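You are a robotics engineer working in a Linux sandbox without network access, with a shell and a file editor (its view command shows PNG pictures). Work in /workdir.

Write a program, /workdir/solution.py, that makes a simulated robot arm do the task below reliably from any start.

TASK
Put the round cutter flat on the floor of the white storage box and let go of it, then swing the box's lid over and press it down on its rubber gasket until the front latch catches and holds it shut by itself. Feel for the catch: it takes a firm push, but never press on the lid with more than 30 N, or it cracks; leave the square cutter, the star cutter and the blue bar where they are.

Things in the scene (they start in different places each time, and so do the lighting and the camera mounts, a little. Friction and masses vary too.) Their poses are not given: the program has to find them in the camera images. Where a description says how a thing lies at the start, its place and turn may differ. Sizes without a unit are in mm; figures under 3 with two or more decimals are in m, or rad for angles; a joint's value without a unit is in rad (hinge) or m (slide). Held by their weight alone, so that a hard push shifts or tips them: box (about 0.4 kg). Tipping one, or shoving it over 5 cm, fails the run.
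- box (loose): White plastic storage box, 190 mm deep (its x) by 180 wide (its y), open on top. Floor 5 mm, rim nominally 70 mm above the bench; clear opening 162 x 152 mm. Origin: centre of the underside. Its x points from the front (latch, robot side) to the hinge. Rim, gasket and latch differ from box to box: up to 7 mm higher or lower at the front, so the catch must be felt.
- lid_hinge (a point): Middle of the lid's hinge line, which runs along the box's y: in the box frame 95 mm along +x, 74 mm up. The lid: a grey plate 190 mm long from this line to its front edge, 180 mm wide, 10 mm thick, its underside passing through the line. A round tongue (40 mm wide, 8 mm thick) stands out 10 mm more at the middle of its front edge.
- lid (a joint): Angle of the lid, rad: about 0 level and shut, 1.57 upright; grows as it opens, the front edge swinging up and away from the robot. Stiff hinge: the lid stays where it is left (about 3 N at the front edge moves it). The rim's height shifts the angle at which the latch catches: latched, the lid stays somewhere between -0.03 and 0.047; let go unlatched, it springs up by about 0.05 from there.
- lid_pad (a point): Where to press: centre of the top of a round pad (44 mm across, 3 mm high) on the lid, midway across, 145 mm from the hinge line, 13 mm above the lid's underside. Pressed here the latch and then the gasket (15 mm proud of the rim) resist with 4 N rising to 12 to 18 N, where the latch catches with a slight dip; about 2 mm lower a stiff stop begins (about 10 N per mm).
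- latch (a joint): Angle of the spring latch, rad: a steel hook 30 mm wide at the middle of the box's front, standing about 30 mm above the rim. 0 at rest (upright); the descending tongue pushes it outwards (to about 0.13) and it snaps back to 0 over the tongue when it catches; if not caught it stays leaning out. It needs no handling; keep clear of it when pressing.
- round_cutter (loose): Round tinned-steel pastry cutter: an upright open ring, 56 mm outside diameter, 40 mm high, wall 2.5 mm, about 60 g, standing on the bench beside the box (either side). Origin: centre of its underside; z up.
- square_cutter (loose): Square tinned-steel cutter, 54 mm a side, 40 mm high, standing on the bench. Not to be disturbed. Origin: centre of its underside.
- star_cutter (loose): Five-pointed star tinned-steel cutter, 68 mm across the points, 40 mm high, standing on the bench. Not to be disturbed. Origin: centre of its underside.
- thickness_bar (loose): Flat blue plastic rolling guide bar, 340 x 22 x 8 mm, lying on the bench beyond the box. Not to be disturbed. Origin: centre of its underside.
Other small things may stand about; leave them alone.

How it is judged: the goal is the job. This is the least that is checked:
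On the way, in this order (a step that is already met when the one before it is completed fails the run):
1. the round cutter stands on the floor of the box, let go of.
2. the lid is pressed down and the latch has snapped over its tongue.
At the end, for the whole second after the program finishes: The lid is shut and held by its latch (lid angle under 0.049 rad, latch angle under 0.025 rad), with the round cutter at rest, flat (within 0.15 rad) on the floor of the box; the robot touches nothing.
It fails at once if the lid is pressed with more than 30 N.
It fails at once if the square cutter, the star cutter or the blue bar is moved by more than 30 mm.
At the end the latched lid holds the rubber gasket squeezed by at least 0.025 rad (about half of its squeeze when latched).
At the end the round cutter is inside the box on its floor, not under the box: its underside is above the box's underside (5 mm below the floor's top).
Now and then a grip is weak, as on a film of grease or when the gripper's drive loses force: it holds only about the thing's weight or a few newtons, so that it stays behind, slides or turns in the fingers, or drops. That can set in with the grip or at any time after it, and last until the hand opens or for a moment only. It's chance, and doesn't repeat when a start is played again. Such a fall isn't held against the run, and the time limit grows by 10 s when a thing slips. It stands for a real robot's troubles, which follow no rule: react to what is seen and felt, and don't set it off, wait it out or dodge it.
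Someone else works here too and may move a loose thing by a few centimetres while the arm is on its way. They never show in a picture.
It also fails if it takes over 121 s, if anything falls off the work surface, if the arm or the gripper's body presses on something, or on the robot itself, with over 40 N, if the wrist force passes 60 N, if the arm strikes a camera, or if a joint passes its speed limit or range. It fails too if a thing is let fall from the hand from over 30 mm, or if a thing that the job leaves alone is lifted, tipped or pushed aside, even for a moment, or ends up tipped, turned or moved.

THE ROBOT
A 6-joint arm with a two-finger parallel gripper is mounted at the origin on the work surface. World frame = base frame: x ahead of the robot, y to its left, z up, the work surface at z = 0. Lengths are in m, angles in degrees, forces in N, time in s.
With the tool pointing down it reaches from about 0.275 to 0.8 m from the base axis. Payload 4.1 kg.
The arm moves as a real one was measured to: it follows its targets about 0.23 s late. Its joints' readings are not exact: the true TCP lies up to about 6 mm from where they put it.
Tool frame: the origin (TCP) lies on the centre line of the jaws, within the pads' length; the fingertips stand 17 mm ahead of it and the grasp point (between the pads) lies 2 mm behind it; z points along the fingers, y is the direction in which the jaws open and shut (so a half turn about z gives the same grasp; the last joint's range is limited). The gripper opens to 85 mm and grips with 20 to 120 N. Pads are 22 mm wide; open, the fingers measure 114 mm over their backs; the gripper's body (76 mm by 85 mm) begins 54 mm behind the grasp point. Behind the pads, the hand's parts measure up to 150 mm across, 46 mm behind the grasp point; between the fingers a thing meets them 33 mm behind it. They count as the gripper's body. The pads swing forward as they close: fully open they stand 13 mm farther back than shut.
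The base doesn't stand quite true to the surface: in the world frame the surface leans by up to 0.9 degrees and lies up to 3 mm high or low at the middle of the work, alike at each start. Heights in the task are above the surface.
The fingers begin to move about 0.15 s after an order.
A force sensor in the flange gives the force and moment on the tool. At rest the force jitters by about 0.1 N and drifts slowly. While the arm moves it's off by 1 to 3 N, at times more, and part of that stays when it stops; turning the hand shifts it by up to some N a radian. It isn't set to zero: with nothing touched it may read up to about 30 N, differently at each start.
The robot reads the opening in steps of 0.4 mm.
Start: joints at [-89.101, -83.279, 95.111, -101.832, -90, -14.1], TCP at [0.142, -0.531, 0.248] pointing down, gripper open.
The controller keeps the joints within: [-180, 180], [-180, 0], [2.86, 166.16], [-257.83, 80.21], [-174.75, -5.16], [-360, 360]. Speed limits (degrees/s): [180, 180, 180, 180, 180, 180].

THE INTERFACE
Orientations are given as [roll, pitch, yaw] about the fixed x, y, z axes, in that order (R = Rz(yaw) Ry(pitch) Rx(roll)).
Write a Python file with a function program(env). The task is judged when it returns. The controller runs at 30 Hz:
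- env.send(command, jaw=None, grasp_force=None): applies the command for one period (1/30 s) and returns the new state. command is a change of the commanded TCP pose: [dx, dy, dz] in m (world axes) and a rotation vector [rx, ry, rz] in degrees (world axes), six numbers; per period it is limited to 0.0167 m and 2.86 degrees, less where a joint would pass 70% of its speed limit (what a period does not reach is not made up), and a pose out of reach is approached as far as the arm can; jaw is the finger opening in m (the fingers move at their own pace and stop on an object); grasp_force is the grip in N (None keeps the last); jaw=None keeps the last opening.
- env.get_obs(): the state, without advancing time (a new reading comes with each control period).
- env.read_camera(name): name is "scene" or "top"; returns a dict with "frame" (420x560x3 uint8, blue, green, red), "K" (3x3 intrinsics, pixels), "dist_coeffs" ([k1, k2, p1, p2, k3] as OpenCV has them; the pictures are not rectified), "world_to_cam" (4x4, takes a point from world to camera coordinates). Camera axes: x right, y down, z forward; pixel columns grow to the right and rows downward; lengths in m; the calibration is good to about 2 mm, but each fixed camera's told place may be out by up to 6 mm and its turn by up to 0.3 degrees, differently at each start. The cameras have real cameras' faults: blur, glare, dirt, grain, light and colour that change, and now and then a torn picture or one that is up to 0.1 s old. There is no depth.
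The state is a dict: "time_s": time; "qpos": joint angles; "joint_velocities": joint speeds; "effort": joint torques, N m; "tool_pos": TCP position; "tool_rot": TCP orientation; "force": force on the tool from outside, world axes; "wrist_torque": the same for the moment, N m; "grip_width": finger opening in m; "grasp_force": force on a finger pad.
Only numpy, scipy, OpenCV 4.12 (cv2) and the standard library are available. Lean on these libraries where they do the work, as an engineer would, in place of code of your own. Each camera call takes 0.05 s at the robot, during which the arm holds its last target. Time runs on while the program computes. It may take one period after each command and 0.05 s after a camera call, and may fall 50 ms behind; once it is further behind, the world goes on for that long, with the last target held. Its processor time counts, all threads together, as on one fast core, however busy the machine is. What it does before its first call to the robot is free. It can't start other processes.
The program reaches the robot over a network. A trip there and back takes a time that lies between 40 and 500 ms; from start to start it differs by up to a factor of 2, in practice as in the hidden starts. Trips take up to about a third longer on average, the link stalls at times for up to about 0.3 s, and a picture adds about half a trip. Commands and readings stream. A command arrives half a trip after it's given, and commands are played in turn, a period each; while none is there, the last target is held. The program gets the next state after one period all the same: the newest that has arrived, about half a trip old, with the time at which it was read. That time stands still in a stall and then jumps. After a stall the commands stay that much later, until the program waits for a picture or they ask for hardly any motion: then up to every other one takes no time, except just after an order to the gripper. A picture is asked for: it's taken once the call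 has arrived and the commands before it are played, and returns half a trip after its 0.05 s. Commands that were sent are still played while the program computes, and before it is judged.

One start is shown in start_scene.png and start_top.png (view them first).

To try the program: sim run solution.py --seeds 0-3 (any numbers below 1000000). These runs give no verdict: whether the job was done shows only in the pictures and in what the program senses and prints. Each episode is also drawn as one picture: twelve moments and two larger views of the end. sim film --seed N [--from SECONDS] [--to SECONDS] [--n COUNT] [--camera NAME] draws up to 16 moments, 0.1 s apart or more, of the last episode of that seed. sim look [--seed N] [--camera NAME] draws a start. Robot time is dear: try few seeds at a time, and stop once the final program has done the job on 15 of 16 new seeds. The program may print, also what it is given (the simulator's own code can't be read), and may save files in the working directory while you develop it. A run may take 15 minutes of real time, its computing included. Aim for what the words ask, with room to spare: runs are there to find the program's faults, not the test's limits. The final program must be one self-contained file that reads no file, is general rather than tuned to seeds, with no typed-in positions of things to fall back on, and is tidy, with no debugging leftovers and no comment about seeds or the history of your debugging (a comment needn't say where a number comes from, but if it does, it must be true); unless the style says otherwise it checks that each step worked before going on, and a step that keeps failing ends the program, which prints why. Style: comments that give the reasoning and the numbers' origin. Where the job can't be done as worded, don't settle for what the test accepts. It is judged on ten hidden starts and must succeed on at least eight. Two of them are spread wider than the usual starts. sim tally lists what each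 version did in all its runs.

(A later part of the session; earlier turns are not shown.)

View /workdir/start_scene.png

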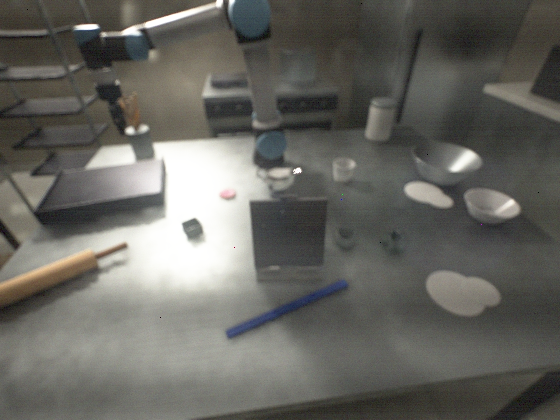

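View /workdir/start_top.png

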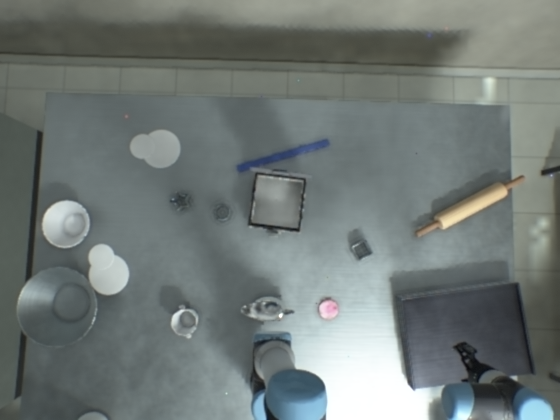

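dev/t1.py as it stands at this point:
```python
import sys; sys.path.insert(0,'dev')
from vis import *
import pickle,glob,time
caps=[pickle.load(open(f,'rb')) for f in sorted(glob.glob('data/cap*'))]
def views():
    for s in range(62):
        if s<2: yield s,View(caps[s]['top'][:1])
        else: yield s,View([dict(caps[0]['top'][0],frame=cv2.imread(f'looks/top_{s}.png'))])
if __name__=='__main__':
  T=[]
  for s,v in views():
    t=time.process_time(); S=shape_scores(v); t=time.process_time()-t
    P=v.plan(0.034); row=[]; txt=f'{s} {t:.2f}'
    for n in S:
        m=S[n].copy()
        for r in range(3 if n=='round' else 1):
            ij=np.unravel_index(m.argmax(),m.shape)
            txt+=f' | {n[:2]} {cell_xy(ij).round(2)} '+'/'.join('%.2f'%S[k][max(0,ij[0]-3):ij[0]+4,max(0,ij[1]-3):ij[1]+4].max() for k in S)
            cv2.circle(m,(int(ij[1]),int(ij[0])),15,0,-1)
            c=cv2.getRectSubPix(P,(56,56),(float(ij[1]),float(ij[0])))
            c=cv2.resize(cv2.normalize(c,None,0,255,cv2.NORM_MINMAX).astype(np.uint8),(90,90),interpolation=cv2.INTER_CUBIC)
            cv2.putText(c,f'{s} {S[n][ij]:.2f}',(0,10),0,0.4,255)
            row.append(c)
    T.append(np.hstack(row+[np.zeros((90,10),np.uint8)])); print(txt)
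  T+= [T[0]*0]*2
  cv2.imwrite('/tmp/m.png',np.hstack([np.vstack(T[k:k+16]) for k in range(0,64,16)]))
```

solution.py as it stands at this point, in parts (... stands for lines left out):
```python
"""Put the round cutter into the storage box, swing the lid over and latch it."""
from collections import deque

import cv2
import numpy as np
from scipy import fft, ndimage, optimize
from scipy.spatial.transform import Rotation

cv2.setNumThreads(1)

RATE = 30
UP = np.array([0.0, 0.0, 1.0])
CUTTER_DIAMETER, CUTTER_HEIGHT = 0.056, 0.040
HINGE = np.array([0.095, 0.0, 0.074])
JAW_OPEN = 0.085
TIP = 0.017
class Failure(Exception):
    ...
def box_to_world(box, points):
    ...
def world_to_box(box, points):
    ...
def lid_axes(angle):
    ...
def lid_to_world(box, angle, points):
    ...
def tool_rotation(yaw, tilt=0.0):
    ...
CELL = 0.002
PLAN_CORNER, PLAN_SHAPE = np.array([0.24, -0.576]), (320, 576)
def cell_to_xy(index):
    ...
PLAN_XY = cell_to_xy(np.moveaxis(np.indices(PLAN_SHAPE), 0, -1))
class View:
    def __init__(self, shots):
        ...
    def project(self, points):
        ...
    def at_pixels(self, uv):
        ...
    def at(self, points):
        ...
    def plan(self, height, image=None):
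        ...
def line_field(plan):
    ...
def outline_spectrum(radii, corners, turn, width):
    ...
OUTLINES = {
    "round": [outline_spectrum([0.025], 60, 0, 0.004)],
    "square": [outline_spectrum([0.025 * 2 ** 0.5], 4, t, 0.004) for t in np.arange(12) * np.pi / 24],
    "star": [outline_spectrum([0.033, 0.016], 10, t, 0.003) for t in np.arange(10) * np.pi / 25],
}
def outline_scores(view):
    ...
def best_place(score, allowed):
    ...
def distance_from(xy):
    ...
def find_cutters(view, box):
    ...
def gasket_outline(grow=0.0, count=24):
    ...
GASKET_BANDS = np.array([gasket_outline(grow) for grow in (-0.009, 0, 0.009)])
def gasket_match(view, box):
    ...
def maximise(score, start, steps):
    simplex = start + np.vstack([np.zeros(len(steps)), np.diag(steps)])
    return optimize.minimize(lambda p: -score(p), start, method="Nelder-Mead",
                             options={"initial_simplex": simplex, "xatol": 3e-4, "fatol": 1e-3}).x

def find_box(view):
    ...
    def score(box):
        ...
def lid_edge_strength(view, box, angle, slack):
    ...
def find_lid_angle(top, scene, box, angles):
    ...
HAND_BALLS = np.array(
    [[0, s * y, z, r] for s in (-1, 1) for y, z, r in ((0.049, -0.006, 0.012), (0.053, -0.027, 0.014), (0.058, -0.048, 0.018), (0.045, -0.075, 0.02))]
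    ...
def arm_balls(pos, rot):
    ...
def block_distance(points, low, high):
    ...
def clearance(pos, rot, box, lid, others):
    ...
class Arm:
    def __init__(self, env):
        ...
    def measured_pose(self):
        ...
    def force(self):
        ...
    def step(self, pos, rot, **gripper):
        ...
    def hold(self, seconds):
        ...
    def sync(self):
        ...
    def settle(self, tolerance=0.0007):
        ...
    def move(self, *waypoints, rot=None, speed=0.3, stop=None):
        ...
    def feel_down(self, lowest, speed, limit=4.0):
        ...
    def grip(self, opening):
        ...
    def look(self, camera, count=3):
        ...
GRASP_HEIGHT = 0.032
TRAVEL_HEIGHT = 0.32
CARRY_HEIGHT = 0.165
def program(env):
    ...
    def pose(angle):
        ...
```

```bash
cd /workdir; cat > solution.py <<'E'
"""Put the round cutter into the storage box, swing the lid over and latch it.

The top camera finds the box (by its black gasket) and the cutters (by their
outlines); both cameras give the lid's angle. Camera, joint readings and bench
together are out by up to a centimetre, so every contact is found by feel.

Units are m, rad, N and s. A box pose is (x, y, yaw). A hand pose is
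(x, y, z, yaw, tilt) of the TCP: at yaw 0 the jaws open along the world's y, and
tilt turns the hand about that axis so that the wrist leans back towards -x.
"""
from collections import deque
from itertools import product

import cv2
import numpy as np
from scipy import fft, ndimage, optimize
from scipy.spatial.transform import Rotation

cv2.setNumThreads(1)  # processor time of all threads counts, so more gain nothing

# Sizes and limits from the task description.
RATE = 30
CUTTER_DIAMETER, CUTTER_HEIGHT = 0.056, 0.040
BOX_FLOOR = 0.005
HINGE = np.array([0.095, 0.0, 0.074])  # in the box frame
PAD_RADIAL, PAD_HEIGHT = 0.145, 0.013  # from the hinge, and over the lid's underside
STOP_STIFFNESS = 10e3                  # N/m, the stop below the catch
JAW_OPEN = 0.085
TIP = 0.017                            # shut fingertips ahead of the TCP

UP = np.array([0.0, 0.0, 1.0])


class Failure(Exception):
    """A step that cannot be done; the message says why."""


# ------------------------------------------------------------------ geometry

def box_to_world(box, points):
    p = np.asarray(points, float)
    c, s = np.cos(box[2]), np.sin(box[2])
    return np.stack([box[0] + c * p[..., 0] - s * p[..., 1],
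                     box[1] + s * p[..., 0] + c * p[..., 1], p[..., 2]], -1)


def world_to_box(box, points):
    return box_to_world((0, 0, -box[2]), np.asarray(points) - [box[0], box[1], 0])


def lid_axes(angle):
    """Rows, in the box frame: from hinge to front edge, along the hinge, out of the lid's top."""
    c, s = np.cos(angle), np.sin(angle)
    return np.array([[-c, 0, s], [0, 1, 0], [s, 0, c]])


def lid_to_world(box, angle, points):
    return box_to_world(box, HINGE + np.asarray(points) @ lid_axes(angle))


def hand_rotation(pose):
    return Rotation.from_euler("xyz", [np.pi, -pose[4], pose[3]])


def at_height(pose, z):
    return np.r_[pose[:2], z, pose[3:]]


def arm_balls(pose, opening=JAW_OPEN):
    """Centres and radii of balls that cover the hand, the wrist and the forearm's end."""
    # The hand, after the task's figures: 114 mm over the open fingers, knuckles 150 mm
    # across, a body of 76 x 85 mm, and pads that swing up to 13 mm forward as they close.
    half, swing = opening / 2, 0.013 * np.sqrt(1 - opening / JAW_OPEN)
    finger = [(half + 0.004, swing - 0.006, 0.012), (half + 0.012, swing - 0.026, 0.013),
              (half + 0.021, swing - 0.047, 0.012), (0.055, -0.075, 0.016)]
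    hand = np.array([(0, side * y, z, r) for y, z, r in finger for side in (-1, 1)]
                    + [(0, 0, -0.085, 0.04)]
                    + [(0, 0, -z, 0.045) for z in (0.11, 0.15, 0.19, 0.23, 0.27)])
    # The start pose fits a UR5e with these lengths: wrist centre 256 mm behind the TCP,
    # a bend 100 mm behind that, and the forearm 133 mm to the right of the bend.
    rotation = hand_rotation(pose).as_matrix()
    wrist = pose[:3] - 0.256 * rotation[:, 2]
    sideways = np.arcsin(min(1, 0.133 / np.hypot(*wrist[:2])))
    heading = np.arctan2(wrist[1], wrist[0]) - sideways
    left = np.array([-np.sin(heading), np.cos(heading), 0])
    back = np.cross(left, rotation[:, 2])
    back /= np.linalg.norm(back)
    bend = wrist + 0.1 * back
    links = ([wrist + d * back for d in (0.05, 0.12)]
             + [bend - d * left for d in (0.05, 0.1, 0.15)]
             + [bend - 0.133 * left + d * np.cross(UP, left) + 0.3 * d * UP
                for d in (0.06, 0.12, 0.18, 0.24)])
    return (np.vstack([pose[:3] + hand[:, :3] @ rotation.T, links]),
            np.r_[hand[:, 3], np.full(len(links), 0.048)])


def in_reach(pose):
    """The arm reaches 0.275 to 0.8 m; keep the wrist well inside that."""
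    wrist = pose[:3] - 0.256 * hand_rotation(pose).apply(UP)
    return 0.33 < np.hypot(*wrist[:2]) < 0.75


def block_distance(points, low, high):
    outside = np.maximum(np.subtract(low, points), np.subtract(points, high))
    return np.linalg.norm(outside.clip(0), axis=-1) + outside.max(-1).clip(None, 0)


# Low and high corners of the four walls (70 mm rim + 15 mm gasket, the front up to
# 7 mm more) and of the latch (30 mm over the rim), in the box frame.
BOX_BLOCKS = np.array([[(-0.095, -0.09, 0), (-0.081, 0.09, 0.092)],
                       [(0.081, -0.09, 0), (0.095, 0.09, 0.085)],
                       [(-0.095, 0.076, 0), (0.095, 0.09, 0.09)],
                       [(-0.095, -0.09, 0), (0.095, -0.076, 0.09)],
                       [(-0.125, -0.02, 0), (-0.095, 0.02, 0.107)]])


# -------------------------------------------------------------------- vision

# Things are searched for in a plan of the bench, a little finer than the top
# camera's 3.4 mm pixels and covering the arm's reach ahead of its base.
CELL = 0.002
PLAN_CORNER, PLAN_SHAPE = np.array([0.24, -0.576]), (320, 576)


def cell_to_xy(index):
    return PLAN_CORNER + CELL * np.asarray(index)


def xy_to_cell(xy):
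    return (xy - PLAN_CORNER) / CELL


PLAN_XY = cell_to_xy(np.moveaxis(np.indices(PLAN_SHAPE), 0, -1))


def discs(centres, radii):
    """Mask of the plan cells inside any of the discs."""
    mask = np.zeros(PLAN_SHAPE, np.uint8)
    for xy, radius in zip(centres, np.broadcast_to(radii, len(centres))):
        row, column = xy_to_cell(xy)
        cv2.circle(mask, (round(column), round(row)), round(radius / CELL), 1, -1)
    return mask > 0


class View:
    """Several pictures of one camera, merged. The median drops grain and torn pictures."""

    def __init__(self, shots):
        self.K, self.distortion = shots[0]["K"], shots[0]["dist_coeffs"]
        self.pose = shots[0]["world_to_cam"]
        self.eye = np.linalg.inv(self.pose)[:3, 3]
        frames = np.array([shot["frame"] for shot in shots], np.float32)
        levels = frames.mean((1, 2, 3), keepdims=True)
        self.colour = np.median(frames * (np.median(levels) / levels), 0)
        # On a log scale, contrasts do not depend on how bright the light is.
        self.log = np.log(cv2.cvtColor(self.colour, cv2.COLOR_BGR2GRAY) + 8)

    def project(self, points):
        """As cv2.projectPoints for these radial lenses, without its costly Jacobian."""
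        cam = points @ self.pose[:3, :3].T + self.pose[:3, 3]
        xy = cam[..., :2] / cam[..., 2:]
        r2 = (xy ** 2).sum(-1, keepdims=True)
        k1, k2, _, _, k3 = self.distortion
        return xy * (1 + r2 * (k1 + r2 * (k2 + r2 * k3))) * np.diag(self.K)[:2] + self.K[:2, 2]

    def at_pixels(self, uv):
        return ndimage.map_coordinates(self.log, [uv[..., 1], uv[..., 0]], order=1, mode="nearest")

    def plan(self, image, height):
        """The image laid flat on the plane at that height."""
        uv = self.project(np.dstack([PLAN_XY, np.full(PLAN_SHAPE, height)]))
        return cv2.remap(image, uv.astype(np.float32), None, cv2.INTER_CUBIC,
                         borderMode=cv2.BORDER_REPLICATE)

    def hidden_by_arm(self, pose, height):
        """Centres and radii of the discs that the arm hides on the plane at that height."""
        centres, radii = arm_balls(pose)
        scale = (self.eye[2] - height) / (self.eye[2] - centres[:, 2])
        return self.eye[:2] + (centres[:, :2] - self.eye[:2]) * scale[:, None], radii * scale


def line_field(plan):
    """Direction of edges and thin lines, as a complex number at twice the angle.

    Steel on a steel bench may look lighter or darker, and very faint. So the sign of the
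    contrast is dropped, and its size saturates a little above the picture's grain.
    """
    smooth = cv2.GaussianBlur(plan, (0, 0), 1.0)
    dx, dy, dxx, dyy, dxy = (cv2.Sobel(smooth, cv2.CV_32F, j, i)
                             for i, j in ((1, 0), (0, 1), (2, 0), (0, 2), (1, 1)))
    field = ((dx + 1j * dy) / 8) ** 2 + (dxx - dyy + 2j * dxy) * (dxx + dyy) / 4
    energy = np.abs(field)
    return field / (energy + 4 * np.median(energy) + 0.15 * cv2.GaussianBlur(energy, (0, 0), 6))


def outline_spectrum(radii, corners, turn, width):
    """Spectrum of the line field expected of a polygon, scaled so that a perfect match is 1."""
    angles = turn + 2 * np.pi * np.arange(corners) / corners
    start = np.resize(radii, corners) * np.exp(1j * angles)
    side = np.roll(start, -1) - start
    points = start + np.linspace(0.1, 0.9, 60 // corners)[:, None] * side
    normals = np.broadcast_to(-(side / abs(side)) ** 2, points.shape)
    span = np.arange(-22, 23)
    grid = CELL * (span[:, None] + 1j * span)
    weight = np.exp(-abs(grid[..., None] - points.ravel()) ** 2 / (2 * width ** 2))
    kernel = np.zeros(PLAN_SHAPE, np.complex64)
    kernel[np.ix_(span, span)] = weight @ normals.ravel() / weight.sum()
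    return fft.fft2(kernel).conj()


# The outlines follow the walls' inner faces, where the contrast is best.
OUTLINES = {
    "round": [outline_spectrum([0.025], 60, 0, 0.004)],
    "square": [outline_spectrum([0.025 * 2 ** 0.5], 4, turn, 0.004)
               for turn in np.linspace(0, np.pi / 2, 12, endpoint=False)],
    "star": [outline_spectrum([0.033, 0.016], 10, turn, 0.003)
             for turn in np.linspace(0, 2 * np.pi / 5, 10, endpoint=False)],
}
# Least match to believe; each is below the worst that its cutter gave in some 60 start pictures.
LEAST_MATCH = {"round": 0.45, "square": 0.38, "star": 0.23}


def cutter_matches(view):
    """For each cutter, a plan of how well the picture matches its outline."""
    spectrum = fft.fft2(line_field(view.plan(view.log, 0.034)))  # just under the cutters' rims
    match = {name: np.max([fft.ifft2(spectrum * k).real for k in kernels], 0)
             for name, kernels in OUTLINES.items()}
    # The square half matches a circle, so a ring must be rounder than it is square.
    match["round"] *= match["round"] > cv2.dilate(match["square"], np.ones((7, 7)))
    # Steel has the bench's own tint; coloured things are not cutters.
    colour = np.log(cv2.GaussianBlur(view.plan(view.colour, 0.02), (0, 0), 5).clip(0) + 8)
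    tint = colour - colour.mean(2, keepdims=True)
    grey = np.abs(tint - np.median(tint[::8, ::8], (0, 1))).max(2) < 0.12
    return {name: plan * grey for name, plan in match.items()}


def best_place(match, least):
    """Where the match is highest, or None if it is too poor everywhere."""
    index = np.unravel_index(match.argmax(), PLAN_SHAPE)
    return cell_to_xy(index) if match[index] > least else None


def gasket_outline(grow=0.0, count=24):
    """Points on the gasket's four sides; its half sizes were fitted to start pictures."""
    x, y = 0.0865 + grow, 0.0825 + grow
    t, one = np.linspace(-0.9, 0.9, count), np.ones(count)
    sides = [(-x * one, y * t), (x * t, y * one), (x * t, -y * one), (x * one, y * t)]
    return np.vstack([np.c_[a, b, 0.08 * one] for a, b in sides])


GASKET_BANDS = np.array([gasket_outline(grow) for grow in (-0.009, 0, 0.009)])


def gasket_match(view, box):
    """0 to 1: how much darker the gasket's line is than both its sides."""
    inner, middle, outer = view.at_pixels(view.project(box_to_world(box, GASKET_BANDS)))
    darker = (inner + outer) / 2 - middle - abs(inner - outer) / 4
    return np.tanh(darker.clip(0) / 0.6).mean()


def refine(score, start, steps):
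    simplex = start + np.vstack([np.zeros(len(steps)), np.diag(steps)])
    options = {"initial_simplex": simplex, "xatol": 3e-4, "fatol": 1e-3}
    return optimize.minimize(lambda p: -score(p), start, method="Nelder-Mead", options=options).x


def find_box(view):
    """Pose of the open box and its match. The latch faces the robot, which settles the yaw."""
    dark = cv2.morphologyEx(view.plan(view.log, 0.08), cv2.MORPH_BLACKHAT, np.ones((9, 9)))
    dark = cv2.resize(np.tanh(dark / 0.6), None, fx=0.5, fy=0.5, interpolation=cv2.INTER_AREA)
    outline, candidates = gasket_outline(count=40), []
    for yaw in np.radians(np.arange(-42, 43, 3)):
        cells = np.rint(box_to_world((0, 0, yaw), outline) / (2 * CELL)).astype(int) + 32
        kernel = np.zeros((65, 65), np.float32)
        kernel[cells[:, 0], cells[:, 1]] = 1
        match = cv2.filter2D(dark, -1, kernel, borderType=cv2.BORDER_CONSTANT)
        index = np.array(np.unravel_index(match.argmax(), match.shape))
        candidates.append(np.r_[cell_to_xy(2 * index + 0.5), yaw])

    def score(box):
        return gasket_match(view, box)

    box = refine(score, max(candidates, key=score), [0.003, 0.003, 0.03])
    return box, score(box)


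LID_CORNERS = np.array([(0.01, 0.09, 0.007), (0.19, 0.09, 0.007),
                        (0.19, -0.09, 0.007), (0.01, -0.09, 0.007)])


def lid_edge_match(view, box, angle, slack):
    """0 to 1: contrast across the lid's three free edges, at best within `slack` pixels."""
    corners = view.project(lid_to_world(box, angle, LID_CORNERS))
    start, side = corners[:-1], np.diff(corners, axis=0)
    length = np.linalg.norm(side, axis=1)
    across = 1.5 * side[:, ::-1] * [1, -1] / length[:, None]
    shifts = np.mgrid[-slack:slack + 1, -slack:slack + 1].reshape(2, -1).T
    points = start + np.linspace(0.05, 0.95, 16)[:, None, None] * side + shifts[:, None, None]
    contrast = np.tanh((view.at_pixels(points + across) - view.at_pixels(points - across)) / 0.15)
    # An edge seen end on says little; it counts in full from 50 pixels.
    return (abs(contrast).mean(1) @ np.minimum(length / 50, 1)).max() / 3


def find_lid_angle(top, scene, box, angles):
    """The box's pose comes from the top camera, so the other is allowed their 3 pixels of error."""
    return max(angles, key=lambda a: lid_edge_match(scene, box, a, 3)
               + 0.5 * lid_edge_match(top, box, a, 1))


# -------------------------------------------------------------------- motion

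GRIP_FORCE = 30.0  # 50 times the cutter's weight, and a limit on what it can be pushed with


class Arm:
    """Moves in hand poses. The interface takes only changes, so the commanded pose is kept here."""

    def __init__(self, env):
        self.env = env
        self.state = env.get_obs()
        self.forces = deque([self.state["force"]], maxlen=4)
        self.rotation = Rotation.from_euler("xyz", self.state["tool_rot"], degrees=True)
        self.pose = np.r_[self.state["tool_pos"], np.radians(self.state["tool_rot"][2]), 0.0]

    @property
    def force(self):
        return np.mean(self.forces, 0)

    @property
    def opening(self):
        return self.state["grip_width"]

    def step(self, pose, **gripper):
        rotation = hand_rotation(pose)
        turn = (rotation * self.rotation.inv()).as_rotvec(degrees=True)
        self.state = self.env.send(np.r_[pose[:3] - self.pose[:3], turn], **gripper)
        self.pose, self.rotation = np.array(pose), rotation
        self.forces.append(self.state["force"])

    def settle(self):
        """Wait until the readings show the effect of all commands given, however slow the link."""
        self.env.read_camera("top")  # returns only when the commands before it have been played
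        played = self.env.get_obs()["time_s"]
        while True:
            self.step(self.pose)
            waited = self.state["time_s"] - played
            still = np.abs(self.state["joint_velocities"]).max() < 0.7  # degrees/s
            if waited > 0.36 and (still or waited > 1.5):  # the arm follows 0.23 s late
                return

    def move(self, *waypoints, speed=0.35, stop=lambda: False):
        """Pass through the poses with a soft start and end; False if `stop` cut it short."""
        path = np.array([self.pose, *waypoints])
        change = np.diff(path, axis=0)
        # Seconds per leg at full speed; 1.2 rad/s is 80% of what a command may turn.
        legs = np.maximum(np.linalg.norm(change[:, :3], axis=1) / speed,
                          np.linalg.norm(change[:, 3:], axis=1) / 1.2)
        along = np.r_[0, np.cumsum(legs + 1e-6)]
        count = int(max(np.pi / 2 * along[-1], 0.3) * RATE)
        for share in (1 - np.cos(np.linspace(0, np.pi, count + 1)[1:])) / 2:
            self.step(np.array([np.interp(share * along[-1], along, axis) for axis in path.T]))
            if stop():
                return False
        return True

    def arrive(self):
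        """Settle in free air. A command cut short by a limit is not made up, so check the place."""
        self.settle()
        if np.linalg.norm(self.state["tool_pos"] - self.pose[:3]) > 0.003:
            self.settle()
            target = self.pose.copy()
            self.pose[:3] = self.state["tool_pos"]
            self.move(target, speed=0.1)
            self.settle()
            if np.linalg.norm(self.state["tool_pos"] - target[:3]) > 0.005:
                raise Failure(f"the arm cannot get to {target[:3].round(3)}")

    def feel(self, target, lead, zero, limit=4.0):
        """Go straight towards `target`; on contact, back off to where it was felt and return True.

        News of a contact comes about 0.5 s late, more in a stall, and the arm pushes with 10 to
        20 N per mm it is held back (both measured). So the command is never more than `lead` ahead
        of the last reading, which bounds the force whatever the link does.
        """
        start = self.pose.copy()
        length = np.linalg.norm(target[:3] - start[:3])
        direction = (target - start) / length
        sent = 0.0
        for _ in range(int(3 * RATE * (length / lead + 1))):  # six times the usual duration
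            reached = (self.state["tool_pos"] - start[:3]) @ direction[:3]
            if np.mean(list(self.forces)[-2:], 0)[2] - zero[2] > limit:
                self.step(start + reached * direction)
                return True
            if reached > length - 0.0005:
                return False
            sent = max(sent, min(sent + lead / (0.4 * RATE), reached + lead, length))
            self.step(start + sent * direction)
        raise Failure("the arm does not follow its commands")

    def grip(self, opening):
        """Move the fingers and wait until they stand still."""
        self.step(self.pose, jaw=opening, grasp_force=GRIP_FORCE)
        self.settle()
        for _ in range(10):
            before = self.opening
            for _ in range(4):
                self.step(self.pose)
            if abs(self.opening - before) < 0.0005:
                return

    def look(self, camera, count=3):
        return View([self.env.read_camera(camera) for _ in range(count)])


# ------------------------------------------------------------------- the job

# TCP heights. Gripping 32 mm up leaves about 20 mm of pad on the cutter and keeps the
# knuckles high in the box. Carried at 165 mm, the cutter clears the latch even if it slides
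# down by those 20 mm. At 320 mm the fingertips clear the upright lid's tongue (274 mm).
GRASP_HEIGHT, CARRY_HEIGHT, TRAVEL_HEIGHT = 0.032, 0.165, 0.32
HEIGHT_ERROR = 0.010     # joint readings (6 mm) and the bench's offset and lean
RELEASE_OPENING = 0.068  # frees the cutter without spreading the knuckles into the box's walls
SWING_TILT = 0.4
LID_DOWN = 0.28          # the swing ends here, above where the tongue meets the highest latch
GRASP_TRIES, SWING_TRIES = 4, 2
# The catch takes up to 18 N and the sensor may be 3 N out; the lid cracks at 30 N.
PRESS_FORCES = (21.0, 23.5)


class Job:
    def __init__(self, env):
        self.arm = Arm(env)
        self.box = self.lid = self.cutter = None
        self.others = []        # where the square and the star cutter have been seen
        self.aim = np.zeros(2)  # correction from the camera's to the arm's idea of a place
        self.top = self.arm.look("top")
        # Edge contrast on the bench before the arm covers it; it marks clutter of any kind.
        bench = cv2.GaussianBlur(self.top.plan(self.top.log, 0.03), (0, 0), 2)
        self.clutter = np.hypot(*np.gradient(bench, CELL))

    # -- seeing

    def see_box(self):
        """Update the box's pose from the last top view; False if the gasket does not show."""
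        box, match = find_box(self.top)
        seen = match > 0.3  # starts gave 0.45 to 0.85
        if seen:
            self.box = box
        return seen

    def see_open_box(self):
        """As see_box, with a second look if need be, and then the lid's angle."""
        if not self.see_box():
            self.top = self.arm.look("top")
            if not self.see_box():
                raise Failure("cannot see the open box")
        scene = self.arm.look("scene", 2)
        self.lid = find_lid_angle(self.top, scene, self.box, np.arange(0.9, 2.2, 0.02))

    def see_cutters(self):
        """Update the cutters' places; self.cutter is None if no upright ring shows."""
        match = cutter_matches(self.top)
        local = np.abs(world_to_box(self.box, np.dstack([PLAN_XY, np.zeros(PLAN_SHAPE)])))
        inside = (local[..., 0] < 0.06) & (local[..., 1] < 0.055)
        outside = (local[..., 0] > 0.115) | (local[..., 1] > 0.11)
        visible = ~discs(*self.top.hidden_by_arm(self.arm.pose, CUTTER_HEIGHT))
        free = visible & discs([np.zeros(2)], 0.85) & ~discs([np.zeros(2)], 0.31)
        self.cutter = best_place(match["round"] * (free & (inside | outside)), LEAST_MATCH["round"])
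        taken = [] if self.cutter is None else [self.cutter]
        for name in ("square", "star"):
            allowed = free & outside & ~discs(taken, 0.05)
            place = best_place(match[name] * allowed, LEAST_MATCH[name])
            if place is not None:
                taken.append(place)
                self.others.append(place)

    def cutter_in_box(self):
        return (self.cutter is not None
                and np.abs(world_to_box(self.box, np.r_[self.cutter, 0])).max() < 0.07)

    # -- planning

    def clearance(self, poses, opening=JAW_OPEN):
        """Least gap between the arm, in any of the poses, and the box, lid and other cutters."""
        centres, radii = map(np.concatenate, zip(*(arm_balls(p, opening) for p in poses)))
        local = world_to_box(self.box, centres)
        gaps = [block_distance(local[:, None], BOX_BLOCKS[:, 0], BOX_BLOCKS[:, 1]).min(1),
                block_distance((local - HINGE) @ lid_axes(self.lid).T,
                               (0, -0.09, -0.003), (0.2, 0.09, 0.013))]
        for xy in self.others:  # 38 mm is the square's half diagonal
            gaps.append(np.maximum(np.linalg.norm(centres[:, :2] - xy, axis=1) - 0.038,
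                                   centres[:, 2] - CUTTER_HEIGHT))
        return (np.min(gaps, 0) - radii).min()

    def column_clearance(self, pose, opening=JAW_OPEN):
        """Clearance on the straight way down to the pose from carrying height."""
        heights = np.linspace(pose[2], CARRY_HEIGHT, 4)
        return self.clearance([at_height(pose, z) for z in heights], opening)

    def plan_release(self, tilt, from_yaw=0.0):
        """Best pose for setting the cutter down, and its clearance.

        Jaws turned towards the box's diagonal have more room than square to it, and a
        lid that leans over the opening calls for a place nearer the front.
        """
        options = []
        for x, turn in product((0, -0.01, -0.02), np.radians([-45, -35, -25, 25, 35, 45])):
            place = box_to_world(self.box, [x, 0, GRASP_HEIGHT + BOX_FLOOR])
            pose = np.r_[place, self.box[2] + turn, tilt]
            gap = self.column_clearance(pose, RELEASE_OPENING)
            options.append((min(gap, 0.02) - 0.0005 * abs(pose[3] - from_yaw), pose, gap))
        return max(options, key=lambda option: option[0])[1:]

    def clutter_under(self, pose):
        """Sum of log contrast steps across the strips of bench under the open fingers."""
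        jaw = np.array([-np.sin(pose[3]), np.cos(pose[3])])
        strips = [pose[:2] + side * a * jaw + b * np.array([jaw[1], -jaw[0]]) for side, a, b
                  in product((-1, 1), np.linspace(0.045, 0.095, 8), (-0.02, 0, 0.02))]
        return 0.1 * ndimage.map_coordinates(self.clutter, xy_to_cell(np.array(strips)).T,
                                             order=1, mode="nearest").mean()

    def plan_grasp(self):
        """Grasp with the most room. A tilt keeps the wrist off the lid, here and in the box."""
        options = []
        for tilt in (0.2, 0.35, 0.0):
            room_in_box = self.plan_release(tilt)[1]
            for yaw in np.radians(np.arange(-180, 180, 12)):
                pose = np.r_[self.cutter + self.aim, GRASP_HEIGHT, yaw, tilt]
                if in_reach(pose):
                    gap = self.column_clearance(pose)
                    # Room beyond what the position errors can use up is worth nothing more.
                    worth = (min(gap, 0.025) + min(room_in_box, 0.012)
                             - 0.008 * self.clutter_under(pose) - 0.0015 * abs(yaw))
                    options.append((worth, min(gap, room_in_box), pose))
            if options and max(option[0] for option in options) > 0.028:
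                break
        if not options:
            raise Failure("the round cutter is out of reach")
        _, gap, pose = max(options, key=lambda option: option[0])
        if gap < 0:
            raise Failure("there is no room for the hand around the round cutter")
        return pose

    def plan_viewpoint(self, near, place, radius, onward=None):
        """The pose closest to `near` that leaves the top camera a disc around `place` to see."""
        for distance in np.arange(0.06, 0.42, 0.03):
            options = []
            for bearing in np.radians(np.arange(0, 360, 30)):
                pose = near + distance * np.array([np.cos(bearing), np.sin(bearing), 0, 0, 0])
                centres, radii = self.top.hidden_by_arm(pose, CUTTER_HEIGHT)
                in_view = (np.linalg.norm(centres - place, axis=1) - radii).min()
                if in_view > radius and in_reach(pose):
                    way = [pose, at_height(pose, (pose[2] + TRAVEL_HEIGHT) / 2)]
                    if self.clearance(way) > 0.03 and (
                            onward is None or self.clearance([(pose + onward) / 2]) > 0.01):
                        options.append((in_view, pose))
            if options:
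                return max(options, key=lambda option: option[0])[1]
        raise Failure("the arm finds no place from which the camera has a clear view")

    # -- moving about

    def travel(self, target):
        """Go to a pose: straight if that is short and clear, else over the top."""
        start = self.arm.pose
        height = max(start[2], target[2], CARRY_HEIGHT)
        level = np.linspace(at_height(start, height), at_height(target, height), 10)
        if np.linalg.norm((target - start)[:2]) < 0.3 and self.clearance(level) > 0.015:
            self.arm.move(level[0], level[-1], target)
        else:
            # An arc about the base: a chord could pass too close to it.
            way = np.linspace(at_height(start, TRAVEL_HEIGHT), at_height(target, TRAVEL_HEIGHT), 12)
            ends = way[[0, -1], 0] + 1j * way[[0, -1], 1]
            arc = np.linspace(*abs(ends), 12) * np.exp(1j * np.linspace(*np.angle(ends), 12))
            way[:, 0], way[:, 1] = arc.real, arc.imag
            self.arm.move(*way, target, speed=0.45)
        self.arm.arrive()

    def look_at_box(self, height, tilt):
        """Stand aside and take a top view of the box, with room for it to have been moved."""
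        over = np.r_[self.box[:2], height, self.box[2], tilt]
        self.travel(self.plan_viewpoint(over, self.box[:2], 0.16))
        self.top = self.arm.look("top")

    def search_for_cutter(self):
        """Look again with the arm out of the way, first to one side and then to the other."""
        for bearing in (-1.1, 1.1):
            xy = 0.48 * np.array([np.cos(bearing), np.sin(bearing)])
            self.travel(np.r_[xy, TRAVEL_HEIGHT, bearing / 2, 0])
            self.top = self.arm.look("top")
            self.see_open_box()
            self.see_cutters()
            if self.cutter is not None:
                return
        raise Failure("cannot see the round cutter standing upright, on the bench or in the box")

    # -- the cutter

    def holding(self):
        return self.arm.opening > CUTTER_DIAMETER / 2

    def approach_cutter(self):
        """Wait close by for a last look, as the cutter may have been moved; False if it is gone."""
        above = at_height(self.plan_grasp(), CARRY_HEIGHT)
        self.travel(self.plan_viewpoint(above, self.cutter, 0.075, onward=above))
        self.top = self.arm.look("top")
        self.see_cutters()
        return self.cutter is not None

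    def pick_cutter(self):
        """True if the cutter hangs in the hand at carrying height."""
        arm = self.arm
        grasp = self.plan_grasp()
        # The open fingertips are 4 mm ahead of the TCP, their lower corners 3 mm more.
        self.travel(at_height(grasp, CUTTER_HEIGHT + 0.007 + HEIGHT_ERROR))
        zero, zero_torque = arm.force, arm.state["wrist_torque"]
        if arm.feel(grasp, 0.003, zero):
            # The finger that landed on the rim is on the side where the cutter really is.
            jaw = hand_rotation(grasp).apply([0, 1, 0])
            side = np.sign((arm.state["wrist_torque"] - zero_torque) @ np.cross(jaw, UP))
            self.rim_hit = (self.cutter, 0.012 * side * jaw[:2])
            print("a finger landed on the cutter")
            return False
        arm.grip(0.0)
        if abs(arm.opening - CUTTER_DIAMETER) > 0.004:
            print(f"the fingers closed to {arm.opening * 1000:.0f} mm, not on the cutter's middle")
            return False
        arm.move(at_height(grasp, CARRY_HEIGHT), speed=0.25, stop=lambda: not self.holding())
        arm.settle()
        if not self.holding():
            print("the cutter slipped out on the way up")
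        return self.holding()

    def place_cutter(self):
        """Carry the cutter over, set it on the box's floor and let go."""
        arm = self.arm
        self.top = arm.look("top", 2)
        self.see_box()  # the arm may hide it now; then the last pose stands
        release = self.plan_release(arm.pose[4], arm.pose[3])[0]
        # Come in across the front half of the box, well clear of the lid's side edge.
        x, y, _ = world_to_box(self.box, arm.pose[:3])
        corners = [(-0.03, 0)]
        if x > -0.03:
            wide = np.copysign(max(abs(y), 0.19), y)
            corners = [(x, wide), (-0.03, wide)] + corners
        way = [np.r_[box_to_world(self.box, [*corner, CARRY_HEIGHT]), arm.pose[3:]]
               for corner in corners]
        way[-1][3] = release[3]
        # A cutter that has slid in the fingers touches down up to 20 mm early.
        early = at_height(release, release[2] + HEIGHT_ERROR + 0.02)
        if not (arm.move(*way, at_height(release, CARRY_HEIGHT), speed=0.3,
                         stop=lambda: not self.holding())
                and arm.move(early, speed=0.15, stop=lambda: not self.holding())):
            print("the cutter slipped out on the way to the box")
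            return
        arm.arrive()
        zero = arm.force
        # If nothing is felt by the end, the cutter is on the floor and the grip has given way.
        if not arm.feel(at_height(release, release[2] + HEIGHT_ERROR), 0.0028, zero):
            arm.feel(at_height(release, release[2] - HEIGHT_ERROR), 0.0016, zero)
        arm.grip(RELEASE_OPENING)

    def withdraw(self):
        """Open the hand and rise, leaving whatever stands between the fingers where it is."""
        arm = self.arm
        over_box = np.abs(world_to_box(self.box, arm.pose[:3])[:2]).max() < 0.08
        opening = RELEASE_OPENING if over_box else JAW_OPEN
        if arm.opening < opening - 0.002:
            arm.grip(opening)
        way = [at_height(arm.pose, CARRY_HEIGHT)]
        if over_box:  # the lid may lean over the box's back half
            way.append(np.r_[box_to_world(self.box, [-0.06, 0, 0.2]), arm.pose[3:]])
        arm.move(*way, speed=0.3)
        arm.step(arm.pose, jaw=JAW_OPEN)

    def stow_cutter(self):
        self.rim_hit = None
        for _ in range(GRASP_TRIES):
            if self.cutter is None:
                self.search_for_cutter()
            if not self.cutter_in_box() and not self.approach_cutter():
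                continue
            if self.cutter_in_box():
                return
            if self.rim_hit is not None:
                # A cutter that has not moved since was missed through the camera's error.
                place, correction = self.rim_hit
                if np.linalg.norm(place - self.cutter) < 0.008:
                    self.aim = self.aim + correction
                self.rim_hit = None
            picked = self.pick_cutter()
            if picked:
                self.place_cutter()
            self.withdraw()
            if picked:
                self.look_at_box(TRAVEL_HEIGHT, SWING_TILT)
                self.see_open_box()
                self.see_cutters()
                if self.cutter_in_box():
                    return
        raise Failure(f"the round cutter is not in the box after {GRASP_TRIES} tries")

    # -- the lid

    def pose_on_lid(self, angle):
        """Hand pose with the shut fingertips on top of the lid, were it at that angle.

        Pushed level at its top, the light box could slide or tip. So the hand starts tilted,
        bearing down on the lid's edge, and its tips slip from near that edge down to the pad:
        both add to the load on the bench. The tilt also helps to reach a far lid.
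        """
        share = np.clip((angle - 0.5) / 1.2, 0, 1)
        turn = [self.box[2], SWING_TILT * share]
        half_finger = 0.011 * max(np.sin(angle), 0)
        tips = lid_to_world(self.box, angle,
                            [PAD_RADIAL + 0.033 * share, 0, PAD_HEIGHT + half_finger])
        return np.r_[tips - TIP * hand_rotation(np.r_[tips, turn]).apply(UP), turn]

    def swing_lid(self):
        arm = self.arm
        for _ in range(SWING_TRIES):
            arm.step(arm.pose, jaw=0.0)
            # Start 0.25 rad (45 mm) behind the lid: over twice the errors of its angle and place.
            arc = [self.pose_on_lid(a) for a in np.linspace(self.lid + 0.25, LID_DOWN, 40)]
            arm.move(at_height(arm.pose, TRAVEL_HEIGHT), at_height(arc[0], TRAVEL_HEIGHT), arc[0])
            arm.arrive()
            zero = arm.force
            # The hinge takes about 3 N; several times that means something is in the way.
            if not arm.move(*arc, speed=0.08, stop=lambda: np.linalg.norm(arm.force - zero) > 12):
                print("the lid resists being swung")
            arm.move(at_height(arm.pose, arm.pose[2] + 0.06))
            self.look_at_box(max(arm.pose[2], 0.2), 0.0)
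            scene = arm.look("scene", 2)
            angle = find_lid_angle(self.top, scene, self.box, np.arange(0, 2.2, 0.03))
            print("DBG lid after swing", angle, find_box(self.top))
            if angle < 0.6:
                self.lid = angle
                return
            print("the lid is still open")
            self.see_open_box()
        raise Failure(f"the lid is still open after {SWING_TRIES} swings")

    def press_lid(self, force):
        """Press the pad up to that force; True if the lid then stays down by itself."""
        arm = self.arm
        # The chord of the pad's arc, ending 10 mm below the lowest catch.
        start, end = self.pose_on_lid(LID_DOWN + 0.03), self.pose_on_lid(-0.1)
        down = (end - start) / np.linalg.norm(end - start)
        self.travel(start)
        zero = arm.force
        if not arm.feel(end, 0.004, zero, limit=3.0):
            raise Failure("the fingers did not meet the lid")
        # From here go in steps, each so short that even the stiff stop could not take the force
        # more than 3.5 N past the aim. The catch's dip is too slight to rely on.
        on_gasket = None
        while True:
            arm.settle()
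            push = np.linalg.norm(arm.force - zero)
            print("DBG", arm.state["tool_pos"][2].round(4), (arm.force - zero).round(1))
            if on_gasket is None and push > 6:
                on_gasket, gasket_push = arm.pose.copy(), push
            if push > force:
                break
            if arm.pose[2] < end[2]:
                raise Failure("the lid gives way without resisting")
            arm.step(arm.pose + down * (force + 3.5 - push) / STOP_STIFFNESS)
        # Let go, and return to where the gasket was first felt: an unlatched lid has sprung
        # back and pushes as before, a latched one is held below that place.
        arm.move(on_gasket - 0.008 * down, speed=0.04)
        arm.settle()
        zero = arm.force
        arm.move(on_gasket, speed=0.02)
        arm.settle()
        print("DBG recheck", gasket_push, arm.force - zero, arm.state["time_s"])
        latched = arm.force[2] - zero[2] < 0.4 * gasket_push
        arm.move(start, at_height(start, 0.2))
        return latched

    def latch_lid(self):
        for force in PRESS_FORCES:
            if self.press_lid(force):
                return
            print(f"the latch did not catch at {force:.0f} N")
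        raise Failure("the latch does not hold the lid")

    def run(self):
        self.see_open_box()
        self.see_cutters()
        print("DBG start", self.box, self.lid, self.cutter, self.others)
        self.stow_cutter()
        print("DBG stowed", self.box, self.lid, self.cutter, self.arm.state["time_s"])
        self.swing_lid()
        self.latch_lid()
        self.arm.settle()


def program(env):
    try:
        Job(env).run()
        print("Done: the round cutter is in the box and the lid is latched.")
    except Failure as failure:
        print(f"Stopped: {failure}.")
E
cat > dev/t4.py <<'E'
import sys; sys.path.insert(0,'.')
from solution import *
import pickle,glob,time
caps=[pickle.load(open(f,'rb')) for f in sorted(glob.glob('data/cap*'))]
class Env:
    def __init__(s,f): s.f=f
    def get_obs(s): return caps[0]['obs']
    def read_camera(s,n): return dict(caps[0]['top'][0],frame=s.f)
for s in range(2,62):
    j=Job(Env(cv2.imread(f'looks/top_{s}.png'))); j.see_box(); j.lid=[1.25,1.5,1.8][s%3]; j.see_cutters()
    m=cutter_matches(j.top)['round']; 
    fp=m*~discs([j.cutter],.03)*~discs([np.zeros(2)],.31); k=np.unravel_index(fp.argmax(),fp.shape)
    t=time.process_time()
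    try:
        g=j.plan_grasp(); t=time.process_time()-t; r,gap=j.plan_release(g[4],g[3]); a=at_height(g,CARRY_HEIGHT); v=j.plan_viewpoint(a,j.cutter,.075,a)
        vb=j.plan_viewpoint(np.r_[j.box[:2],.32,j.box[2],.4],j.box[:2],.16)
        print(s,j.lid,'m %.2f fp %.2f'%(m.max(),fp[k]),cell_to_xy(k).round(2),len(j.others),g.round(2)[[0,1,3,4]],'gap %.0f cl %.2f box %.0f'%(1e3*j.column_clearance(g),j.clutter_under(g),1e3*gap),world_to_box(j.box,r[:3])[0].round(2),np.degrees(r[3]-j.box[2]).round(),(v-a)[:2].round(2),(vb[:2]-j.box[:2]).round(2),'%.2f'%t)
    except Failure as e: print(s,e)
E
python3 dev/t4.py
```

```text
2 1.8 m 0.67 fp 0.21 [ 0.87 -0.03] 2 [ 0.35 -0.34  0.    0.2 ] gap 273 cl 0.35 box 18 0.0 45.0 [-0.09  0.  ] [-0.16  0.09] 0.07
3 1.25 m 0.75 fp 0.40 [ 0.27 -0.17] 2 [0.53 0.33 0.84 0.2 ] gap 33 cl 0.21 box 11 -0.01 25.0 [-0.13 -0.08] [-0.1   0.18] 0.07
4 1.5 m 0.63 fp 0.33 [ 0.49 -0.51] 2 [ 0.43  0.21 -0.63  0.2 ] gap 33 cl 0.19 box 18 0.0 -45.0 [-0.08  0.04] [-0.16  0.09] 0.08
5 1.8 m 0.73 fp 0.32 [0.27 0.25] 2 [ 0.54 -0.17  1.47  0.2 ] gap 65 cl 0.35 box 18 0.0 45.0 [ 0.   -0.09] [-0.16  0.09] 0.07
6 1.25 m 0.61 fp 0.25 [0.83 0.5 ] 2 [ 0.44 -0.26  0.21  0.2 ] gap 218 cl 0.27 box 11 -0.01 25.0 [-0.09  0.  ] [-0.16  0.09] 0.07
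7 1.5 m 0.72 fp 0.33 [ 0.48 -0.26] 2 [0.65 0.29 0.   0.2 ] gap 55 cl 0.18 box 18 0.0 45.0 [-0.1   0.06] [-0.1   0.18] 0.06
8 1.8 m 0.58 fp 0.30 [0.88 0.33] 2 [ 0.41 -0.22  0.    0.2 ] gap 72 cl 0.21 box 18 0.0 -45.0 [-0.09  0.  ] [-0.1   0.18] 0.07
9 1.25 m 0.66 fp 0.32 [ 0.26 -0.18] 2 [0.48 0.41 0.   0.2 ] gap 112 cl 0.27 box 11 -0.01 -25.0 [-0.09  0.  ] [-0.18  0.  ] 0.07
10 1.5 m 0.63 fp 0.42 [0.26 0.31] 2 [ 0.42 -0.15  0.    0.2 ] gap 120 cl 0.24 box 18 0.0 45.0 [-0.08 -0.05] [-0.18  0.  ] 0.07
11 1.8 m 0.69 fp 0.32 [ 0.26 -0.18] 2 [ 0.56  0.18 -0.63  0.2 ] gap 30 cl 0.24 box 18 0.0 -45.0 [-0.08  0.04] [-0.16  0.09] 0.07
12 1.25 m 0.78 fp 0.42 [ 0.48 -0.32] 2 [ 0.4   0.37 -0.84  0.2 ] gap 192 cl 0.19 box 11 -0.02 -25.0 [-0.09  0.  ] [-0.1   0.18] 0.07
13 1.5 m 0.65 fp 0.30 [0.27 0.26] 2 [0.57 0.22 0.   0.2 ] gap 36 cl 0.36 box 18 0.0 45.0 [-0.12  0.  ] [-0.11 -0.18] 0.07
14 1.8 m 0.74 fp 0.37 [0.54 0.27] 2 [ 0.59 -0.21  0.    0.2 ] gap 86 cl 0.23 box 18 0.0 -45.0 [-0.1  -0.06] [-0.18  0.  ] 0.07
15 1.25 m 0.67 fp 0.44 [ 0.42 -0.22] 2 [ 0.4 -0.2  0.   0.2] gap 38 cl 0.35 box 11 -0.02 25.0 [-0.08 -0.05] [ 0.   -0.21] 0.07
16 1.5 m 0.68 fp 0.45 [0.46 0.27] 2 [ 0.43  0.3  -0.42  0.2 ] gap 111 cl 0.41 box 18 0.0 -45.0 [-0.08  0.04] [-0.16 -0.09] 0.07
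17 1.8 m 0.70 fp 0.35 [ 0.27 -0.17] 2 [0.55 0.27 0.   0.2 ] gap 35 cl 0.23 box 18 0.0 45.0 [-0.12  0.  ] [-0.09 -0.16] 0.07
18 1.25 m 0.74 fp 0.41 [0.26 0.29] 2 [0.62 0.33 0.   0.2 ] gap 35 cl 0.26 box 11 -0.01 25.0 [-0.1   0.06] [-0.18  0.  ] 0.06
19 1.5 m 0.69 fp 0.31 [0.66 0.36] 2 [0.56 0.28 0.21 0.2 ] gap 46 cl 0.24 box 18 0.0 45.0 [-0.12  0.  ] [-0.09  0.16] 0.07
20 1.8 m 0.67 fp 0.28 [0.85 0.52] 2 [ 0.43 -0.16  0.    0.2 ] gap 65 cl 0.23 box 18 0.0 45.0 [-0.09  0.  ] [-0.09  0.16] 0.07
21 1.25 m 0.65 fp 0.46 [0.64 0.25] 2 [0.61 0.24 0.   0.2 ] gap 29 cl 0.15 box 11 -0.02 25.0 [-0.1   0.06] [-0.09  0.16] 0.07
22 1.5 m 0.69 fp 0.36 [ 0.27 -0.43] 2 [ 0.51 -0.28  0.    0.2 ] gap 122 cl 0.35 box 18 0.0 -45.0 [-0.09  0.  ] [-0.1   0.18] 0.07
23 1.8 m 0.64 fp 0.33 [0.41 0.06] 2 [0.63 0.24 1.47 0.2 ] gap 29 cl 0.39 box 18 0.0 45.0 [-0.13  0.07] [-0.16  0.09] 0.07
24 1.25 m 0.67 fp 0.49 [0.4  0.29] 2 [0.37 0.28 0.   0.2 ] gap 175 cl 0.28 box 11 -0.02 25.0 [-0.09  0.  ] [-0.1   0.18] 0.07
25 1.5 m 0.54 fp 0.32 [0.53 0.22] 2 [ 0.37 -0.33  0.21  0.2 ] gap 109 cl 0.38 box 18 0.0 45.0 [-0.06  0.  ] [ 0.   -0.18] 0.07
26 1.8 m 0.71 fp 0.41 [0.48 0.29] 2 [ 0.68  0.24 -0.84  0.2 ] gap 36 cl 0.27 box 18 0.0 -45.0 [-0.1   0.06] [-0.16  0.09] 0.06
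27 1.25 m 0.69 fp 0.42 [0.25 0.3 ] 2 [ 0.61  0.4  -0.84  0.2 ] gap 34 cl 0.23 box 11 -0.01 -25.0 [-0.12  0.  ] [ 0.   -0.18] 0.05
28 1.5 m 0.53 fp 0.33 [ 0.49 -0.5 ] 2 [0.57 0.19 0.   0.2 ] gap 51 cl 0.16 box 18 0.0 45.0 [-0.12  0.  ] [-0.1   0.18] 0.07
29 1.8 m 0.70 fp 0.29 [ 0.44 -0.3 ] 2 [0.57 0.27 0.   0.2 ] gap 35 cl 0.21 box 18 0.0 45.0 [-0.12  0.  ] [-0.16 -0.09] 0.07
30 1.25 m 0.76 fp 0.27 [0.8 0.5] 2 [ 0.39  0.27 -0.42  0.2 ] gap 88 cl 0.37 box 11 -0.02 -25.0 [-0.08  0.04] [-0.16  0.09] 0.07
31 1.5 m 0.61 fp 0.27 [0.88 0.04] 2 [0.66 0.26 0.   0.2 ] gap 45 cl 0.23 box 18 0.0 45.0 [-0.1   0.06] [-0.1   0.18] 0.06
32 1.8 m 0.58 fp 0.30 [ 0.56 -0.55] 2 [ 0.41 -0.32  0.    0.2 ] gap 76 cl 0.44 box 18 0.0 45.0 [-0.09  0.  ] [-0.09 -0.16] 0.07
33 1.25 m 0.71 fp 0.36 [ 0.51 -0.5 ] 2 [0.58 0.37 0.42 0.2 ] gap 33 cl 0.18 box 11 -0.02 25.0 [-0.12  0.  ] [-0.16  0.09] 0.07
34 1.5 m 0.73 fp 0.33 [0.52 0.15] 2 [ 0.47 -0.37 -0.21  0.2 ] gap 321 cl 0.37 box 18 0.0 -45.0 [-0.09  0.  ] [-0.16  0.09] 0.07
35 1.8 m 0.67 fp 0.31 [ 0.54 -0.07] 2 [0.55 0.21 0.21 0.2 ] gap 29 cl 0.26 box 18 0.0 -45.0 [-0.12  0.  ] [-0.16 -0.09] 0.07
36 1.25 m 0.61 fp 0.33 [ 0.45 -0.29] 2 [0.62 0.27 0.   0.2 ] gap 66 cl 0.22 box 11 -0.01 25.0 [-0.1   0.06] [-0.09 -0.16] 0.07
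37 1.5 m 0.74 fp 0.32 [ 0.74 -0.08] 2 [ 0.52 -0.41 -0.84  0.2 ] gap 200 cl 0.28 box 18 0.0 -45.0 [-0.05 -0.08] [-0.16 -0.09] 0.07
38 1.8 m 0.70 fp 0.42 [0.59 0.2 ] 2 [0.55 0.23 0.   0.2 ] gap 96 cl 0.32 box 18 0.0 -45.0 [-0.12  0.  ] [ 0.   -0.18] 0.07
39 1.25 m 0.69 fp 0.44 [0.66 0.26] 2 [ 0.48 -0.34  0.    0.2 ] gap 164 cl 0.23 box 11 -0.01 25.0 [-0.09  0.  ] [-0.1   0.18] 0.07
40 1.5 m 0.56 fp 0.28 [0.81 0.48] 2 [ 0.4  -0.25  0.    0.2 ] gap 54 cl 0.38 box 18 0.0 45.0 [-0.09  0.  ] [ 0.   -0.21] 0.07
41 1.8 m 0.66 fp 0.33 [0.49 0.31] 2 [0.56 0.23 0.   0.2 ] gap 42 cl 0.19 box 18 0.0 -45.0 [-0.12  0.  ] [-0.16 -0.09] 0.07
42 1.25 m 0.73 fp 0.35 [0.25 0.33] 2 [0.39 0.39 0.   0.2 ] gap 200 cl 0.33 box 11 -0.01 -25.0 [-0.09  0.  ] [-0.09 -0.16] 0.07
43 1.5 m 0.67 fp 0.27 [ 0.51 -0.49] 2 [0.54 0.2  0.21 0.2 ] gap 34 cl 0.24 box 18 0.0 45.0 [-0.12  0.  ] [-0.15  0.  ] 0.07
44 1.8 m 0.73 fp 0.31 [ 0.5  -0.15] 2 [0.55 0.43 0.   0.2 ] gap 62 cl 0.18 box 18 0.0 -45.0 [-0.09  0.  ] [-0.13 -0.08] 0.07
45 1.25 m 0.56 fp 0.34 [ 0.26 -0.18] 2 [ 0.39  0.2  -0.63  0.2 ] gap 142 cl 0.25 box 11 -0.01 -25.0 [-0.05  0.03] [-0.16 -0.09] 0.07
46 1.5 m 0.70 fp 0.39 [0.68 0.  ] 2 [0.55 0.17 0.   0.2 ] gap 56 cl 0.17 box 18 0.0 -45.0 [-0.12  0.  ] [-0.16 -0.09] 0.07
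47 1.8 m 0.71 fp 0.28 [0.76 0.09] 2 [0.55 0.33 0.   0.2 ] gap 38 cl 0.20 box 18 0.0 45.0 [-0.09  0.  ] [-0.1   0.18] 0.07
48 1.25 m 0.69 fp 0.35 [ 0.51 -0.5 ] 2 [0.41 0.24 0.   0.2 ] gap 141 cl 0.18 box 11 -0.02 -25.0 [-0.09  0.  ] [-0.18 -0.11] 0.07
49 1.5 m 0.79 fp 0.39 [ 0.51 -0.5 ] 2 [ 0.39 -0.42  0.    0.2 ] gap 330 cl 0.19 box 18 0.0 -45.0 [-0.09  0.  ] [-0.09  0.16] 0.07
50 1.8 m 0.60 fp 0.30 [ 0.51 -0.49] 2 [0.53 0.32 0.   0.2 ] gap 35 cl 0.17 box 18 0.0 -45.0 [-0.09  0.  ] [-0.16 -0.09] 0.07
51 1.25 m 0.66 fp 0.34 [0.55 0.03] 2 [0.6  0.28 0.   0.2 ] gap 32 cl 0.31 box 11 -0.02 25.0 [-0.1   0.06] [-0.09  0.16] 0.07
52 1.5 m 0.61 fp 0.35 [0.59 0.36] 2 [0.48 0.27 0.42 0.2 ] gap 36 cl 0.26 box 18 0.0 45.0 [-0.12  0.  ] [-0.13  0.07] 0.07
53 1.8 m 0.64 fp 0.31 [0.58 0.04] 2 [0.56 0.44 0.   0.2 ] gap 74 cl 0.23 box 18 0.0 -45.0 [-0.09  0.  ] [-0.18  0.  ] 0.06
54 1.25 m 0.53 fp 0.34 [0.88 0.3 ] 2 [0.57 0.24 0.   0.2 ] gap 43 cl 0.22 box 11 -0.01 -25.0 [-0.12  0.  ] [-0.11 -0.18] 0.07
55 1.5 m 0.66 fp 0.40 [0.25 0.3 ] 2 [0.59 0.36 0.   0.2 ] gap 37 cl 0.24 box 18 0.0 45.0 [-0.12  0.  ] [-0.18  0.  ] 0.08
56 1.8 m 0.55 fp 0.44 [ 0.27 -0.18] 2 [ 0.54 -0.19  1.47  0.2 ] gap 49 cl 0.18 box 18 0.0 45.0 [ 0.   -0.06] [-0.16 -0.09] 0.07
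57 1.25 m 0.76 fp 0.33 [ 0.51 -0.5 ] 2 [0.56 0.35 0.   0.2 ] gap 36 cl 0.22 box 11 -0.01 25.0 [-0.09  0.  ] [-0.09 -0.16] 0.07
58 1.5 m 0.67 fp 0.43 [0.62 0.27] 2 [ 0.41 -0.32 -0.42  0.2 ] gap 262 cl 0.22 box 18 0.0 -45.0 [-0.12  0.  ] [-0.16  0.09] 0.07
59 1.8 m 0.58 fp 0.29 [ 0.5  -0.46] 2 [ 0.57  0.41 -0.21  0.2 ] gap 26 cl 0.19 box 18 0.0 -45.0 [-0.09  0.  ] [-0.09  0.16] 0.06
60 1.25 m 0.68 fp 0.42 [0.68 0.33] 2 [0.65 0.34 0.   0.2 ] gap 35 cl 0.17 box 11 -0.01 -25.0 [-0.1   0.06] [-0.13 -0.08] 0.05
61 1.5 m 0.73 fp 0.36 [ 0.45 -0.24] 2 [0.37 0.38 0.   0.2 ] gap 192 cl 0.29 box 18 0.0 -45.0 [-0.09  0.  ] [-0.09 -0.16] 0.07
```

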